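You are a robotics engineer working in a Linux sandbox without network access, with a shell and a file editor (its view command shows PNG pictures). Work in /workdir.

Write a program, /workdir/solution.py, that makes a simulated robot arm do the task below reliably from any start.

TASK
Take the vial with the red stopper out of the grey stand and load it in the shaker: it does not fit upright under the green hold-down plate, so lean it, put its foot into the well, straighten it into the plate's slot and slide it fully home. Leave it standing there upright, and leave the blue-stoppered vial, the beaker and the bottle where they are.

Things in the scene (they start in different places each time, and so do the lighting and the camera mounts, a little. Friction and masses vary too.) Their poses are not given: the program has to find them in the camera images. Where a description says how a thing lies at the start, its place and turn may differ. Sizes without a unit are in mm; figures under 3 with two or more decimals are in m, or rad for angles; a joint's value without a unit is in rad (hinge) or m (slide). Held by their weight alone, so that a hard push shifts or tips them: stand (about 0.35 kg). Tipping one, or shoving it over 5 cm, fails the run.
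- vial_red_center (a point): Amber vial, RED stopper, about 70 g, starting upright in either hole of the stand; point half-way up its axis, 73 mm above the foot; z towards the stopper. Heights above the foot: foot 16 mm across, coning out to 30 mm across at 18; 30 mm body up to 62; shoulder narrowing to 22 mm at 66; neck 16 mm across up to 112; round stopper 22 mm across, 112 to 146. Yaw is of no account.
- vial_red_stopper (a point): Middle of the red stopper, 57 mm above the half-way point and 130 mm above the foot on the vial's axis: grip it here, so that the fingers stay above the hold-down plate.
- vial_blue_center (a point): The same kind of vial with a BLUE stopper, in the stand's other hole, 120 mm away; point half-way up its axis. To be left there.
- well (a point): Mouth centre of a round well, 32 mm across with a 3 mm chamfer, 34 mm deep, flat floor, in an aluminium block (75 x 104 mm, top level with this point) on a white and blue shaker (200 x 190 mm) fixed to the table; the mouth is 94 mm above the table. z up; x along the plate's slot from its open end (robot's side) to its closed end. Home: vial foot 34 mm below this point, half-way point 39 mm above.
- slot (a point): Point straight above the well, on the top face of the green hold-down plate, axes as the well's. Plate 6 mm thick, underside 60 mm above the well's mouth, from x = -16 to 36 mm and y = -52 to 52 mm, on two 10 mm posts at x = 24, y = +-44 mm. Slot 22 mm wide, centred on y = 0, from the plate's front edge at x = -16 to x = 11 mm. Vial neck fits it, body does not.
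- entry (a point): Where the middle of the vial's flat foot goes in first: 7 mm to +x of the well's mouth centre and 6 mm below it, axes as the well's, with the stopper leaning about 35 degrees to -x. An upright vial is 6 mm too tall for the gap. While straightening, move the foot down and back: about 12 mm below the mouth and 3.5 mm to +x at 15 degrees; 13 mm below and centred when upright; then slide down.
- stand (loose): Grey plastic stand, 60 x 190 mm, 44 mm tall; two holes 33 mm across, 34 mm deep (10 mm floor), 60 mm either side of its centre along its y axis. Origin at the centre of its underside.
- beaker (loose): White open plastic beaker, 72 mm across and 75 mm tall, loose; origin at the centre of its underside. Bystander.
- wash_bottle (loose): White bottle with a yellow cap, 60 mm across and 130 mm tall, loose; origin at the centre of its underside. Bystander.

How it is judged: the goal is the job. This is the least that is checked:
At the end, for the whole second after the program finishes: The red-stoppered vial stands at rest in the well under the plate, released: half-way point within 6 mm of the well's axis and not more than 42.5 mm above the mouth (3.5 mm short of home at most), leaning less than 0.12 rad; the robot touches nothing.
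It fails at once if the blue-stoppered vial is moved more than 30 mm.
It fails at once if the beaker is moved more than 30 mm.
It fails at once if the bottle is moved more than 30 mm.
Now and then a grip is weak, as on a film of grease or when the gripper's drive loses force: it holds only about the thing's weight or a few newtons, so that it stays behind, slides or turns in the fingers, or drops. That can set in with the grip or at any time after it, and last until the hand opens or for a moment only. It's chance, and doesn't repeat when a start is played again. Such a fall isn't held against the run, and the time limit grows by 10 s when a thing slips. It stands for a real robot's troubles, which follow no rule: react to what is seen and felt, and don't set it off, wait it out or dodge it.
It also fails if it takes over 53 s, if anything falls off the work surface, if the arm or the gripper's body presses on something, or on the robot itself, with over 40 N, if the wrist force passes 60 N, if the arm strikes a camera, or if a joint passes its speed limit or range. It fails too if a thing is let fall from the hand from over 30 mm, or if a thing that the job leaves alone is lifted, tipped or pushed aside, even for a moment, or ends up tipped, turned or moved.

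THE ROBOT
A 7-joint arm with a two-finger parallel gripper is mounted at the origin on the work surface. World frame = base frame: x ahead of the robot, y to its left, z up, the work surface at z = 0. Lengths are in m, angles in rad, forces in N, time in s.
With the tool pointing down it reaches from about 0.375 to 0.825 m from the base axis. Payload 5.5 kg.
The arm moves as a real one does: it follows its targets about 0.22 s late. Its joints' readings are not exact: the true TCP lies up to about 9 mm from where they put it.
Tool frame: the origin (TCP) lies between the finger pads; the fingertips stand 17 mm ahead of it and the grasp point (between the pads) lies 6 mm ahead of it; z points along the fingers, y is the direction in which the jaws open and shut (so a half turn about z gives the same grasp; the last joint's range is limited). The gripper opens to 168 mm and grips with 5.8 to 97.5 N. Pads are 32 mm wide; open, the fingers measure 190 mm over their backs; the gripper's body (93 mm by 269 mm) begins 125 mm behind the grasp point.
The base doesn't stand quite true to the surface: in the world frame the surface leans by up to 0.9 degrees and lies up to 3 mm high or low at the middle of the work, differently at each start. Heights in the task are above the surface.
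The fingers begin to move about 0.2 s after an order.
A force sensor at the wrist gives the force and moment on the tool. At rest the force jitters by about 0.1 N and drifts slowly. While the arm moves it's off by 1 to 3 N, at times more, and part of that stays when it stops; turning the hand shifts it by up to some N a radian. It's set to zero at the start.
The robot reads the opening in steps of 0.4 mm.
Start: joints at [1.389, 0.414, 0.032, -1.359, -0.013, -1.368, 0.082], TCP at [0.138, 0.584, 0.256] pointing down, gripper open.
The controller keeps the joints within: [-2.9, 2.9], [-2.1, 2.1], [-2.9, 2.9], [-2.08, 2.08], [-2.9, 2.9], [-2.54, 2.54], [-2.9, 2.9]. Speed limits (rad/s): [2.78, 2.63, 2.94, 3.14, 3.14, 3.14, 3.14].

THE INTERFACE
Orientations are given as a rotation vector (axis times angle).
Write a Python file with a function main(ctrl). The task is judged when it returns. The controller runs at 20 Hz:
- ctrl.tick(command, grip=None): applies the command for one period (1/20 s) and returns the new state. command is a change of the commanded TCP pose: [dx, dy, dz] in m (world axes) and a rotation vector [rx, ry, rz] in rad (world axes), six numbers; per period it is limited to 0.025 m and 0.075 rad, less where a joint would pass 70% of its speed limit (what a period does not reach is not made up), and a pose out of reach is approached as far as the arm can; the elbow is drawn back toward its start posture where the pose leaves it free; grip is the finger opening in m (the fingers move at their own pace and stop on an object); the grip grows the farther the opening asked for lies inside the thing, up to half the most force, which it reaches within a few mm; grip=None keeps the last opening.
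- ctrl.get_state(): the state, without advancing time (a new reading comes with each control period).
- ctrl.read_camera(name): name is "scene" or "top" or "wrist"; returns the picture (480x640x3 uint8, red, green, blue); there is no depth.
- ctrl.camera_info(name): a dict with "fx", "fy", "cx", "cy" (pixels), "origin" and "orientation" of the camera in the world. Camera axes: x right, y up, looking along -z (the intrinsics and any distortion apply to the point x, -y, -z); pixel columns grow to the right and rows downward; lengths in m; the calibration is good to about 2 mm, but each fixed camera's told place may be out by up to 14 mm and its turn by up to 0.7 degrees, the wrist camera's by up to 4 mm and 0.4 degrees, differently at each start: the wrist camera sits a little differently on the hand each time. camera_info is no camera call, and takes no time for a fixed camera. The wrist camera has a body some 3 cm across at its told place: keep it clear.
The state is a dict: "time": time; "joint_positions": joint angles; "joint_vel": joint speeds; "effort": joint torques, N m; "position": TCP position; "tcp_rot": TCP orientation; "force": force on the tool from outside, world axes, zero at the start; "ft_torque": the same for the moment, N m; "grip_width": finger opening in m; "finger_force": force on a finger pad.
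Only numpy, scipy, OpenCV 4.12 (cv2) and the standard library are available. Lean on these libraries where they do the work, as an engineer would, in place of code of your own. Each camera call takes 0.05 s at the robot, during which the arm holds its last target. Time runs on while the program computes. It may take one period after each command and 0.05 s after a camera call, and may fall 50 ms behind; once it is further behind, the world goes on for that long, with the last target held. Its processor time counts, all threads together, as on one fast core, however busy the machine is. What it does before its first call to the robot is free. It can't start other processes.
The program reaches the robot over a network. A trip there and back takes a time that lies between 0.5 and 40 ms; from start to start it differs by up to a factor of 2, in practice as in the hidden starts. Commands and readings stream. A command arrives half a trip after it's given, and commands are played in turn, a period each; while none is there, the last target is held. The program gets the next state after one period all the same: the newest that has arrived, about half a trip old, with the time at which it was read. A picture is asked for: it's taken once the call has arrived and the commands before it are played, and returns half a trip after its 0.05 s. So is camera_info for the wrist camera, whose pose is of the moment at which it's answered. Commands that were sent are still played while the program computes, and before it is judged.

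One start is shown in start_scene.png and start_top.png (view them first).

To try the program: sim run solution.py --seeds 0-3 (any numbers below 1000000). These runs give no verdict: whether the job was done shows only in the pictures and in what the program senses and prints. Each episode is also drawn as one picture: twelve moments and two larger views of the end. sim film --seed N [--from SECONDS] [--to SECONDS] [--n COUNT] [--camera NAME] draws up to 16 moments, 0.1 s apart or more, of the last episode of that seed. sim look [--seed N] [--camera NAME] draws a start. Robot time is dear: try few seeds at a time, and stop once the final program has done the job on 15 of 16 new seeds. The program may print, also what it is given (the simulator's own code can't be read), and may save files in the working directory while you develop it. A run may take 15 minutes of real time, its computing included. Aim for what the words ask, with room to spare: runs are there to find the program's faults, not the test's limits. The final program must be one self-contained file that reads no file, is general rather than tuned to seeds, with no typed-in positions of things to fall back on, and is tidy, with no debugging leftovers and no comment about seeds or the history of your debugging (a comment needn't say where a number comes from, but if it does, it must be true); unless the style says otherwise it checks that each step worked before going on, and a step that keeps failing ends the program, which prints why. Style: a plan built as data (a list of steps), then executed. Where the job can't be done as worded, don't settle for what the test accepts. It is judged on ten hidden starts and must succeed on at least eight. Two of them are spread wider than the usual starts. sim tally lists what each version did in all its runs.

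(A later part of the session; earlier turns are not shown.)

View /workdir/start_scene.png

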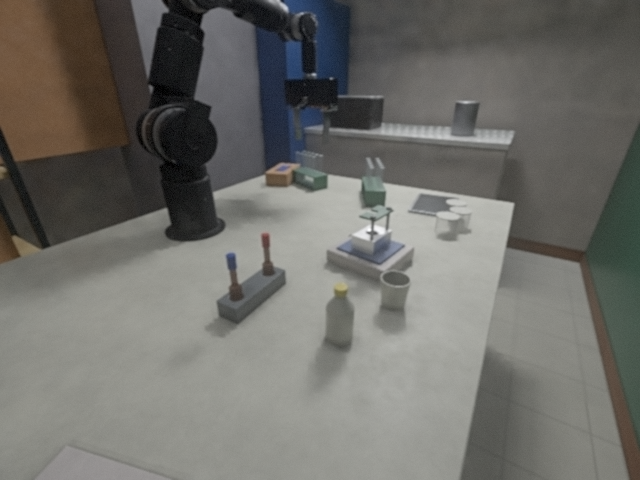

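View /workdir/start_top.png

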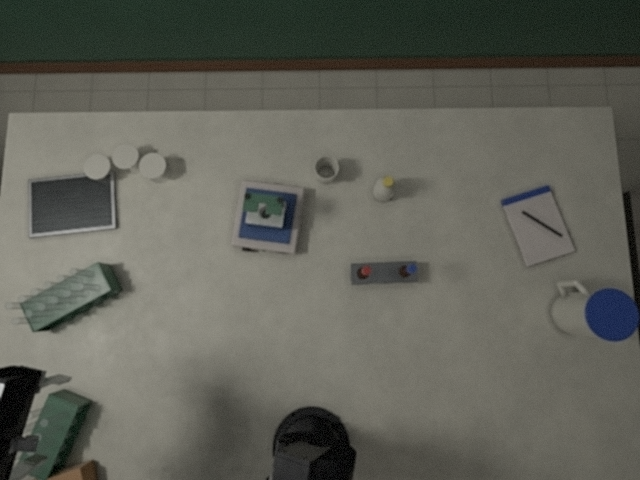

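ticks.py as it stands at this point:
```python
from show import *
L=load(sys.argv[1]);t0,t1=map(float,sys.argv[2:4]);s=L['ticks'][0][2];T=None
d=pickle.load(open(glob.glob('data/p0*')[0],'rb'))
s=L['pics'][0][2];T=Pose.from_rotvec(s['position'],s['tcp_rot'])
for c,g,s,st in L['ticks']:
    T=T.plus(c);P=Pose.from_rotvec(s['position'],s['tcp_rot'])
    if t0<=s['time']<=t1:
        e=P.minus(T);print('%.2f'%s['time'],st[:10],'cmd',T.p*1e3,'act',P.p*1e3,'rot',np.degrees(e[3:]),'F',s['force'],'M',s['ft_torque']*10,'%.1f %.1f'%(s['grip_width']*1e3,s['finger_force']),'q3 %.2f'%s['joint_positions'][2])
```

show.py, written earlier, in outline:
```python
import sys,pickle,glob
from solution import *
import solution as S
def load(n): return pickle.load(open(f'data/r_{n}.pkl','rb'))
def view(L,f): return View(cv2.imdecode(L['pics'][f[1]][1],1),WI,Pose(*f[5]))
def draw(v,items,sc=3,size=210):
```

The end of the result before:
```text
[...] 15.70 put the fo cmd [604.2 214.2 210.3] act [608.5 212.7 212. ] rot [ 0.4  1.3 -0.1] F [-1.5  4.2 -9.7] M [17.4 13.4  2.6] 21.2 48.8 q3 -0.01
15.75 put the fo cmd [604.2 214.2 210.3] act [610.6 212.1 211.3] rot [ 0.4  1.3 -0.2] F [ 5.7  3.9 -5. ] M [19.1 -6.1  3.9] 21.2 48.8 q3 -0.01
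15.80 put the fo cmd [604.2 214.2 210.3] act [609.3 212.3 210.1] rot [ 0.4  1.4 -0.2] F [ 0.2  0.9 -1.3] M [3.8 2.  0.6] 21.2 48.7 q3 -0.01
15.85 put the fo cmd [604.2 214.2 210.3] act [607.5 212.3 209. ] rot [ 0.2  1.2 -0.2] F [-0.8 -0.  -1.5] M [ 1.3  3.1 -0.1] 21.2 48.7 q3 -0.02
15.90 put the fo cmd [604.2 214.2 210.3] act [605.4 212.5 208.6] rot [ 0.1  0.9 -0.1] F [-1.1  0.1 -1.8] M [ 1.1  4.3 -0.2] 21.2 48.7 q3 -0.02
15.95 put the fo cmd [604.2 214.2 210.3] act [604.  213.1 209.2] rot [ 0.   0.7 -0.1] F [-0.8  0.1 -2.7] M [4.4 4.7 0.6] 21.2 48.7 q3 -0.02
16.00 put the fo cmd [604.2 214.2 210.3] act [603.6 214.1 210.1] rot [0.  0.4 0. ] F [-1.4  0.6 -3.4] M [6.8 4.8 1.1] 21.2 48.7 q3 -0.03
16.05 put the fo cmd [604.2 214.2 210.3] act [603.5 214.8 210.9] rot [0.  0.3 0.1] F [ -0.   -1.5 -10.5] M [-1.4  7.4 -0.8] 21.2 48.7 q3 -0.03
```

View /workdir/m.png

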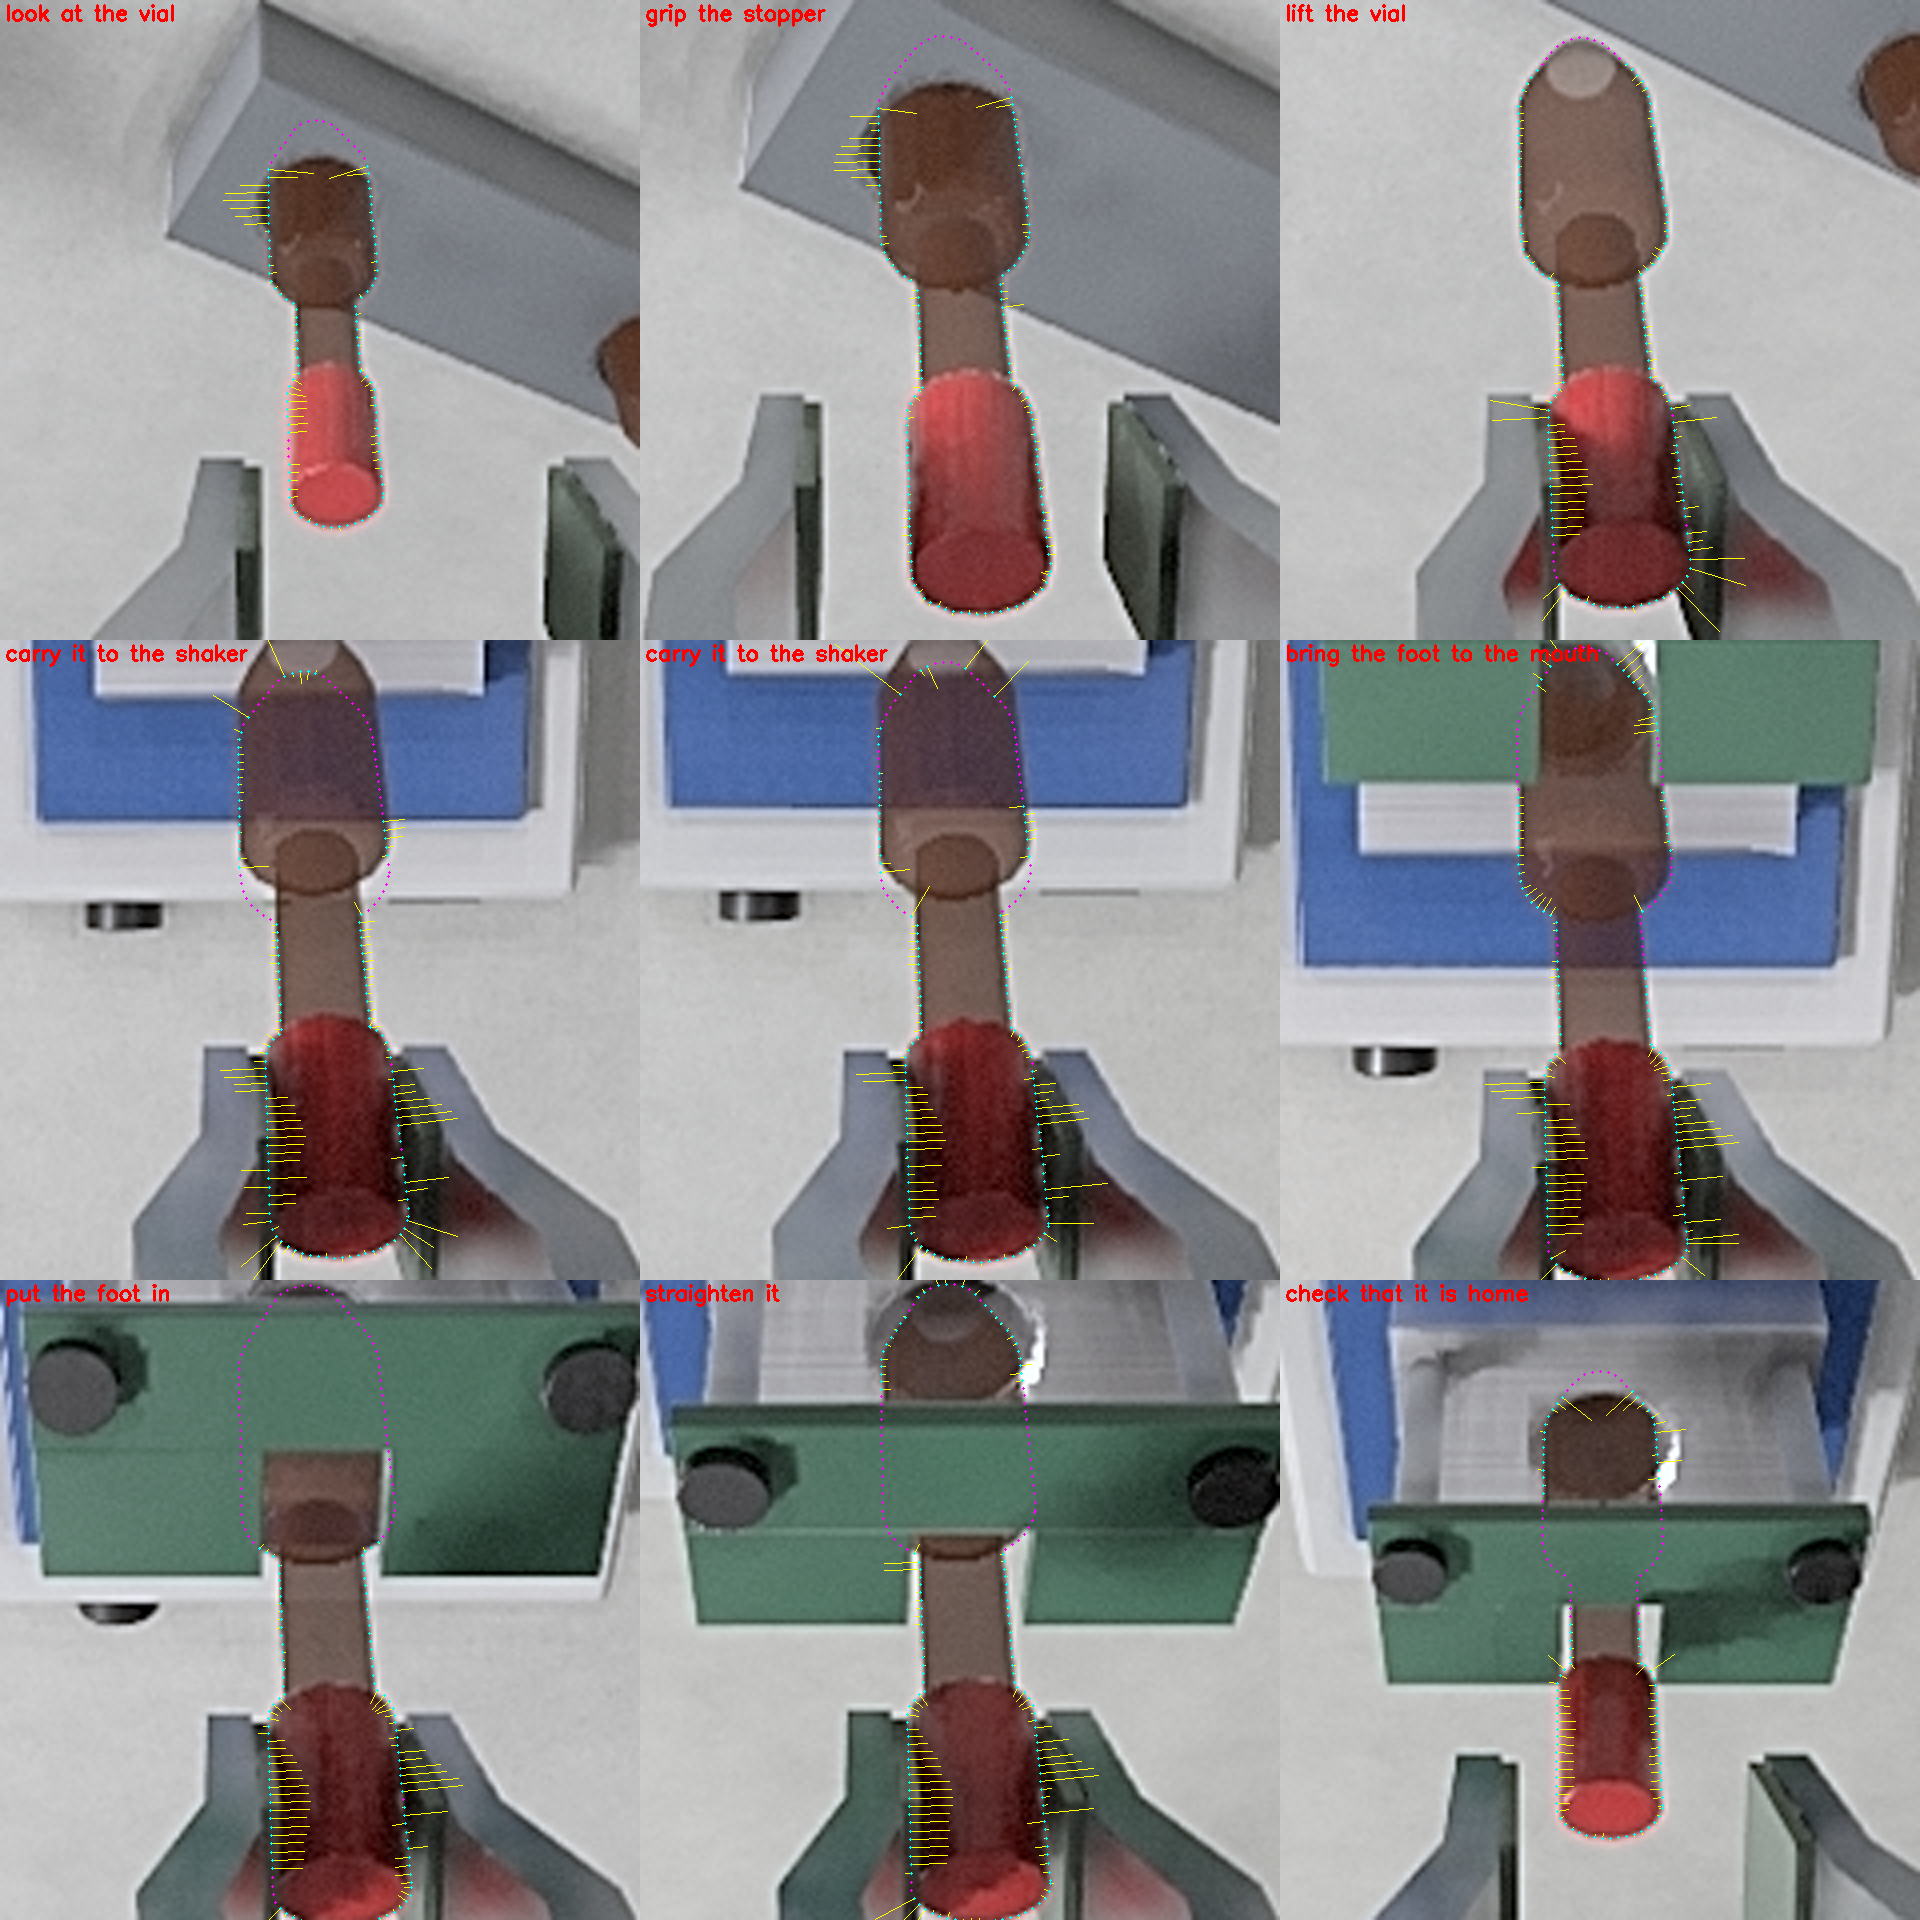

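```bash
cd /workdir; python3 ticks.py c98d99 9 12.4 | cut -c1-170; cat > t6.py <<'E'
from show import *
from scipy.optimize import least_squares
log,pics=pickle.load(open(glob.glob('data/p1*')[0],'rb'))
fix=Pose([0,-.0042,-.0028]).inv()
V=[]
for t,n,im,i,s in pics:
    if n=='wrist' and t[:2]!='sh':
        T=Pose.from_rotvec(s['position'],s['tcp_rot']);V.append(View(im,i,T*fix*T.inv()*camera_pose(i)))
L=load('b99506')
V+=[view(L,f) for f in L['fits'] if f[0]=='vial'][:2]
def tri(V):
    A=np.zeros((3,3));b=np.zeros(3)
    for v in V:
        bl=max(v.blobs('red',100),key=lambda b:len(b.pixels));d=unit(v.rays(bl.centre));P=np.eye(3)-np.outer(d,d);A+=P;b+=P@v.pose.p
    return np.linalg.solve(A,b)
p=tri(V);print(p*1e3)
f=fit_vial(Pose(p),V,10,2);print('multi',f.pose.p*1e3,f.pose.z/DEG,f.share)
for v in V:
    g=fit_vial(f.pose,[v],10,2);print(g.pose.p*1e3,g.pose.z/DEG,g.share)
    # widths at multi-view depth
    X,n,c=outline(VIAL,f.pose,v);px=v.project(f.pose(X));e=find_edges(v,px,n,c,3);h=X[:,2]*1e3+130
    ax=unit(v.project(f.pose.p)-v.project(foot_of(f.pose)));sd=n@np.array([ax[1],-ax[0]]);k=np.linalg.norm(v.pose.p-f.pose.p)/.3535
    print('   ',[(nm,round(k*(np.nanmedian(e[(h>a)&(h<b)&(sd>.9)])+np.nanmedian(e[(h>a)&(h<b)&(sd<-.9)]))/2,2)) for nm,a,b in (('body',36,62.1),('neck',66,111),('stop',112,146.1))])
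E
python3 t6.py 2>/dev/null
```

View /workdir/pics/film_6_0.png

```text
9.03 lift the v cmd [573.9 -85.4 260. ] act [574.9 -85.1 254.9] rot [ 0.  -0.2 -0. ] F [ 1.4 -1.7 -0.9] M [ 5.5 -9.2  0.2] 21.2 48.7 q3 0.06
9.07 lift the v cmd [573.9 -85.4 260. ] act [574.5 -85.1 256.7] rot [ 0.  -0.1 -0. ] F [ 1.3 -1.8 -1.5] M [ 5.7 -9.2  0.2] 21.2 48.7 q3 0.06
9.12 lift the v cmd [573.9 -85.4 260. ] act [574.1 -85.1 257.8] rot [ 0.  -0.1 -0. ] F [ 1.5 -1.5 -1.8] M [ 5.7 -9.3  0.1] 21.2 48.7 q3 0.06
9.18 lift the v cmd [573.9 -85.4 260. ] act [573.9 -85.1 258.4] rot [ 0. -0. -0.] F [ 1.4 -1.5 -2.2] M [ 5.9 -9.5  0.1] 21.2 48.7 q3 0.06
9.22 lift the v cmd [573.9 -85.4 260. ] act [573.7 -85.1 258.8] rot [ 0.  0. -0.] F [ 1.3 -1.6 -2.6] M [ 5.8 -9.4  0.1] 21.2 48.7 q3 0.06
9.33 carry it t cmd [573.8 -85.2 260. ] act [573.7 -85.1 259.4] rot [0.  0.1 0. ] F [ 1.6 -1.4 -2.5] M [ 5.9 -9.7  0.1] 21.2 48.7 q3 0.06
9.38 carry it t cmd [573.7 -84.2 260. ] act [573.7 -85.1 259.7] rot [0.1 0.2 0.1] F [ 1.7 -1.4 -2.4] M [ 5.9 -9.7  0.1] 21.2 48.7 q3 0.06
9.43 carry it t cmd [573.5 -81.7 260. ] act [573.7 -85.1 259.9] rot [0.2 0.4 0.3] F [ 1.5 -1.4 -2.4] M [ 6.  -9.6  0.1] 21.2 48.7 q3 0.06
9.48 carry it t cmd [573. -77. 260.] act [573.8 -85.1 260.2] rot [0.4 1.  0.8] F [ 1.5 -1.5 -2.6] M [ 6.  -9.9  0.2] 21.2 48.7 q3 0.06
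9.53 carry it t cmd [572.3 -69.8 260. ] act [573.9 -85.1 260.9] rot [0.6 1.7 1.3] F [ 2.5 -2.  -3. ] M [  5.5 -10.5   0.7] 21.2 48.7 q3 0.06
9.58 carry it t cmd [571.4 -60.  260. ] act [573.6 -84.3 261.8] rot [0.8 2.7 1.9] F [ 1.5 -3.9 -1.2] M [ 3.1 -8.6  1.1] 21.2 48.7 q3 0.06
9.63 carry it t cmd [570.2 -48.  260. ] act [573.8 -81.  261.3] rot [1.2 3.6 2.7] F [ 3.4 -3.9 -1.8] M [  4.  -10.1   1.2] 21.2 48.7 q3 0.06
9.68 carry it t cmd [568.7 -34.5 260. ] act [573.4 -75.6 260.5] rot [1.6 4.6 3.4] F [ 2.9 -3.4 -2.3] M [  4.5 -10.1   1. ] 21.2 48.7 q3 0.06
9.73 carry it t cmd [565.6 -20.5 260. ] act [572.6 -68.6 260.1] rot [1.6 5.5 4.2] F [ 2.1 -3.4 -2.9] M [ 4.4 -9.5  1. ] 21.2 48.7 q3 0.05
9.78 carry it t cmd [562.3  -6.3 260. ] act [571.7 -59.8 260. ] rot [1.5 6.1 4.9] F [ 2.2 -2.9 -2.5] M [ 4.3 -9.5  1. ] 21.2 48.7 q3 0.05
9.83 carry it t cmd [559.1   7.9 260. ] act [570.5 -49.2 260.1] rot [1.4 6.6 5.4] F [ 2.5 -2.3 -2.2] M [ 4.8 -9.2  0.8] 21.2 48.7 q3 0.04
9.88 carry it t cmd [554.8  21.8 260. ] act [568.7 -37.2 260.4] rot [1.2 6.8 5.9] F [ 1.7 -3.  -2.6] M [ 5.1 -8.6  0.6] 21.2 48.7 q3 0.03
9.93 carry it t cmd [549.8  35.5 260. ] act [566.4 -24.3 260.7] rot [0.8 6.9 6.4] F [ 1.3 -1.2 -3.2] M [ 5.3 -8.2  0.5] 21.2 48.7 q3 0.02
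9.98 carry it t cmd [544.8  49.2 260. ] act [563.6 -10.8 261.2] rot [0.5 7.  6.7] F [ 0.6 -0.5 -3. ] M [ 5.5 -7.8  0.4] 21.2 48.7 q3 0.01
10.03 carry it t cmd [539.5  62.7 260. ] act [560.2   3.  261.5] rot [0.2 6.9 7. ] F [ 3.2  0.5 -3.5] M [ 5.7 -7.2  0.2] 21.2 48.7 q3 -0.00
10.08 carry it t cmd [532.9  75.7 260. ] act [556.3  16.7 261.8] rot [-0.2  6.8  7.3] F [ 3.  -1.2 -1.8] M [ 5.6 -6.8  0.2] 21.2 48.7 q3 -0.01
10.13 carry it t cmd [526.3  88.6 260. ] act [551.9  30.4 262. ] rot [-0.5  6.7  7.5] F [ 3.3 -1.2 -4.1] M [ 5.4 -6.5  0.3] 21.2 48.7 q3 -0.02
10.18 carry it t cmd [519.6 101.6 260. ] act [546.9  44.1 262.1] rot [-0.8  6.6  7.7] F [ 2.2 -0.3 -1.8] M [ 5.3 -5.9  0.2] 21.2 48.7 q3 -0.03
10.23 carry it t cmd [511.9 113.9 260. ] act [541.5  57.5 262.2] rot [-1.2  6.4  7.9] F [ 0.5 -0.3 -1.3] M [ 5.1 -5.6  0.1] 21.2 48.7 q3 -0.04
10.28 carry it t cmd [503.7 126.  260. ] act [535.5  70.7 262.2] rot [-1.6  6.1  8.1] F [ 1.7 -3.  -1.7] M [ 4.9 -5.2  0.1] 21.2 48.7 q3 -0.05
10.33 carry it t cmd [495.6 138.1 260. ] act [529.1  83.8 262.2] rot [-1.9  6.   8.3] F [ 3.7 -2.8 -2.5] M [ 4.7 -4.7  0.1] 21.2 48.7 q3 -0.06
10.38 carry it t cmd [487.  149.8 260. ] act [522.2  96.6 262.2] rot [-2.2  5.8  8.4] F [ 2.8 -2.5 -2.2] M [ 4.5 -4.2  0. ] 21.2 48.7 q3 -0.06
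10.43 carry it t cmd [477.5 160.8 260. ] act [514.9 109.1 262.3] rot [-2.5  5.5  8.6] F [ 3.6 -1.8 -0.9] M [ 4.2 -3.9  0.1] 21.2 48.7 q3 -0.07
10.48 carry it t cmd [468.  171.9 260. ] act [507.1 121.4 262.3] rot [-2.8  5.3  8.8] F [ 4.  -3.  -0.7] M [ 4.  -3.5  0. ] 21.2 48.7 q3 -0.08
10.53 carry it t cmd [458.5 182.9 260. ] act [498.9 133.5 262.3] rot [-3.1  5.1  8.9] F [ 3.9 -3.1 -0.1] M [ 3.7 -3.1 -0. ] 21.2 48.7 q3 -0.09
10.58 carry it t cmd [447.8 192.8 260. ] act [490.3 145.2 262.3] rot [-3.4  4.7  9.1] F [ 2.7 -3.2  0.1] M [ 3.3 -2.8 -0.1] 21.2 48.7 q3 -0.09
10.63 carry it t cmd [437.1 202.7 260. ] act [481.4 156.6 262.3] rot [-3.7  4.4  9.2] F [ 4.6 -5.  -0.9] M [ 3.  -2.5 -0.1] 21.2 48.7 q3 -0.10
10.68 carry it t cmd [426.6 212.4 260. ] act [472.7 167.5 262.5] rot [-4.   4.1  9.3] F [ 9.8 -6.1  4.1] M [ -8.1 -22.7   1.6] 21.2 48.7 q3 -0.11
10.73 carry it t cmd [416.  220.9 260. ] act [463.6 178.  262.8] rot [-4.2  3.6  9.3] F [ 8.3 -6.5  4.4] M [ -7.7 -19.    0.7] 21.2 48.7 q3 -0.11
10.78 carry it t cmd [406.3 228.  260. ] act [453.5 188.4 263. ] rot [-4.3  3.1  9.1] F [ 4.5 -6.4  3.8] M [ -6.5 -16.6  -0.1] 21.2 48.7 q3 -0.12
10.83 carry it t cmd [398.3 233.9 260. ] act [443.  198.4 263.1] rot [-4.2  2.6  8.6] F [ 3.  -4.5  3.2] M [-2.1 -7.4 -0.5] 21.2 48.7 q3 -0.12
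10.88 carry it t cmd [392.5 238.2 260. ] act [432.2 207.7 263.1] rot [-3.8  2.2  7.7] F [ 2.8 -4.   3.3] M [-1.1 -4.7 -0.5] 21.2 48.7 q3 -0.13
10.93 carry it t cmd [388.7 241.  260. ] act [422.  216.1 263.2] rot [-3.3  1.8  6.6] F [ 2.9 -4.7  1.2] M [-0.4 -2.3 -0.6] 21.2 48.7 q3 -0.13
10.98 carry it t cmd [386.7 242.5 260. ] act [412.8 223.2 263.3] rot [-2.7  1.3  5.4] F [ 2.  -3.6 -0.1] M [ 1.   0.2 -0.5] 21.2 48.7 q3 -0.13
11.03 carry it t cmd [385.9 243.1 260. ] act [404.9 229.1 263.5] rot [-2.   0.9  4.2] F [ 1.7 -4.2 -0.2] M [ 0.8  1.7 -0.4] 21.2 48.7 q3 -0.13
11.08 carry it t cmd [385.7 243.2 260. ] act [398.8 233.7 263.7] rot [-1.5  0.6  3.1] F [ 1.2 -4.1 -1.6] M [ 0.4  1.8 -0.6] 21.2 48.7 q3 -0.13
11.13 carry it t cmd [385.7 243.2 260. ] act [394.3 237.  263.8] rot [-1.   0.3  2.3] F [ 1.  -4.  -0.2] M [ 0.1  1.6 -0.5] 21.2 48.7 q3 -0.13
11.18 carry it t cmd [385.7 243.2 260. ] act [391.3 239.4 263.9] rot [-0.7  0.1  1.7] F [ 1.1 -3.2 -1.2] M [-0.2  1.4 -0.5] 21.2 48.7 q3 -0.13
11.23 carry it t cmd [385.7 243.2 260. ] act [389.4 241.  263.7] rot [-0.4  0.   1.2] F [ 1.6 -3.1 -0.3] M [-0.6  1.2 -0.5] 21.2 48.7 q3 -0.13
11.28 carry it t cmd [385.7 243.2 260. ] act [388.4 242.  263.1] rot [-0.3 -0.   0.8] F [ 1.8 -3.9 -0.4] M [-0.4  0.8 -0.5] 21.2 48.7 q3 -0.13
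11.33 carry it t cmd [385.7 243.2 260. ] act [387.9 242.4 262.4] rot [-0.2 -0.1  0.5] F [ 2.  -4.1 -0.7] M [-0.8  0.6 -0.5] 21.2 48.7 q3 -0.13
11.38 carry it t cmd [385.7 243.2 260. ] act [387.5 242.4 261.7] rot [-0.2 -0.   0.3] F [ 2.4 -4.3 -0.7] M [-0.9  0.4 -0.4] 21.2 48.7 q3 -0.13
11.43 carry it t cmd [385.7 243.2 260. ] act [387.2 242.4 261.1] rot [-0.2 -0.   0.2] F [ 2.8 -4.3 -1.2] M [-1.1  0.4 -0.5] 21.2 48.7 q3 -0.13
11.48 carry it t cmd [385.7 243.2 260. ] act [387.  242.4 260.7] rot [-0.1 -0.   0.1] F [ 2.6 -4.2 -1.1] M [-1.1  0.3 -0.5] 21.2 48.7 q3 -0.13
11.53 carry it t cmd [385.7 243.2 260. ] act [386.7 242.5 260.4] rot [-0.1 -0.   0. ] F [ 2.6 -4.3 -0.6] M [-1.   0.4 -0.5] 21.2 48.7 q3 -0.13
11.64 carry it t cmd [385.7 243.2 259.7] act [386.4 242.8 260.1] rot [-0.1 -0.  -0. ] F [ 2.6 -4.3 -0.3] M [-0.9  0.4 -0.5] 21.2 48.7 q3 -0.13
11.69 carry it t cmd [385.6 243.1 258.2] act [386.3 242.9 260.2] rot [-0.1 -0.1 -0.1] F [ 2.5 -4.3 -0.3] M [-1.1  0.3 -0.4] 21.2 48.7 q3 -0.13
11.74 carry it t cmd [385.5 243.  255. ] act [386.2 243.1 260.2] rot [-0.2 -0.3 -0.1] F [ 2.9 -4.5 -0.4] M [-1.1  0.4 -0.5] 21.2 48.7 q3 -0.13
11.79 carry it t cmd [385.2 242.9 250.1] act [386.1 243.4 259.9] rot [-0.3 -0.6 -0.2] F [ 2.9 -4.5 -0.6] M [-1.2  0.2 -0.6] 21.2 48.7 q3 -0.13
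11.84 carry it t cmd [384.8 242.7 244.4] act [385.8 244.  259.2] rot [-0.3 -0.9 -0.3] F [ 2.7 -4.8 -0.1] M [-1.4  0.1 -0.6] 21.2 48.7 q3 -0.13
11.89 carry it t cmd [384.6 242.6 239.5] act [385.4 245.  258. ] rot [-0.3 -1.2 -0.1] F [ 2.9 -4.7  0. ] M [-0.8  0.3 -0.5] 21.2 48.7 q3 -0.13
11.94 carry it t cmd [384.4 242.5 236.3] act [384.8 245.8 255.6] rot [-0.2 -1.2 -0. ] F [ 3.1 -3.8  0.3] M [-0.6  0.5 -0.4] 21.2 48.7 q3 -0.13
11.99 carry it t cmd [384.3 242.4 234.9] act [384.4 245.8 252. ] rot [-0.1 -1.1  0. ] F [ 2.5 -3.8 -0. ] M [-0.8  0.4 -0.5] 21.2 48.7 q3 -0.14
12.04 carry it t cmd [384.3 242.4 234.5] act [384.1 245.1 247.8] rot [-0.1 -0.9  0.1] F [ 2.3 -4.2 -1.1] M [-1.   0.1 -0.4] 21.2 48.7 q3 -0.14
12.09 carry it t cmd [384.3 242.4 234.5] act [383.9 244.1 243.7] rot [-0.1 -0.6  0. ] F [ 3.3 -4.  -1.4] M [-1.3  0.  -0.4] 21.2 48.7 q3 -0.14
12.14 carry it t cmd [384.3 242.4 234.5] act [383.9 243.2 240.3] rot [-0.2 -0.3 -0. ] F [ 3.1 -4.6 -1.8] M [-1.6 -0.2 -0.5] 21.2 48.7 q3 -0.14
12.19 carry it t cmd [384.3 242.4 234.5] act [383.9 242.6 238. ] rot [-0.2 -0.2 -0. ] F [ 2.7 -4.6 -1.5] M [-1.6 -0.2 -0.5] 21.2 48.7 q3 -0.14
12.24 carry it t cmd [384.3 242.4 234.5] act [384.1 242.4 236.6] rot [-0.2 -0.1 -0.1] F [ 2.8 -3.9 -1.3] M [-1.3 -0.2 -0.5] 21.2 48.7 q3 -0.14
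12.29 carry it t cmd [384.3 242.4 234.5] act [384.3 242.3 236. ] rot [-0.1 -0.1 -0.1] F [ 2.5 -3.9 -1.1] M [-1.4 -0.2 -0.4] 21.2 48.7 q3 -0.14
12.34 carry it t cmd [384.3 242.4 234.5] act [384.5 242.4 235.8] rot [-0.1 -0.1 -0.1] F [ 2.6 -3.9 -0.5] M [-1.2 -0.3 -0.4] 21.2 48.7 q3 -0.14
[ 430.1 -184.5  138.1]
multi [ 431.  -184.6  137.8] [ 1.6 -0.3 57.3] 0.599640933572711
[ 430.6 -184.   140.2] [ 1.3 -0.4 57.3] 0.5660377358490566
    [('body', np.float64(0.52)), ('neck', np.float64(nan)), ('stop', np.float64(0.03))]
[ 427.  -185.1  130.5] [ 1.1 -0.5 57.3] 0.8137254901960784
    [('body', np.float64(-0.22)), ('neck', np.float64(0.06)), ('stop', np.float64(-0.23))]
[ 429.7 -186.3  129.9] [ 1.1 -0.4 57.3] 0.7051282051282052
    [('body', np.float64(-0.21)), ('neck', np.float64(nan)), ('stop', np.float64(-0.32))]
[ 429.6 -183.9  132.7] [ 1.4 -0.3 57.3] 0.54
    [('body', np.float64(0.19)), ('neck', np.float64(nan)), ('stop', np.float64(0.43))]
[ 423.4 -186.7  130.1] [ 2.2 -0.1 57.3] 0.794392523364486
    [('body', np.float64(-0.33)), ('neck', np.float64(0.01)), ('stop', np.float64(-0.47))]
[ 425.2 -186.5  132.9] [ 1.6 -0.4 57.3] 0.8141025641025641
    [('body', np.float64(-0.26)), ('neck', np.float64(0.03)), ('stop', np.float64(-0.41))]
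```

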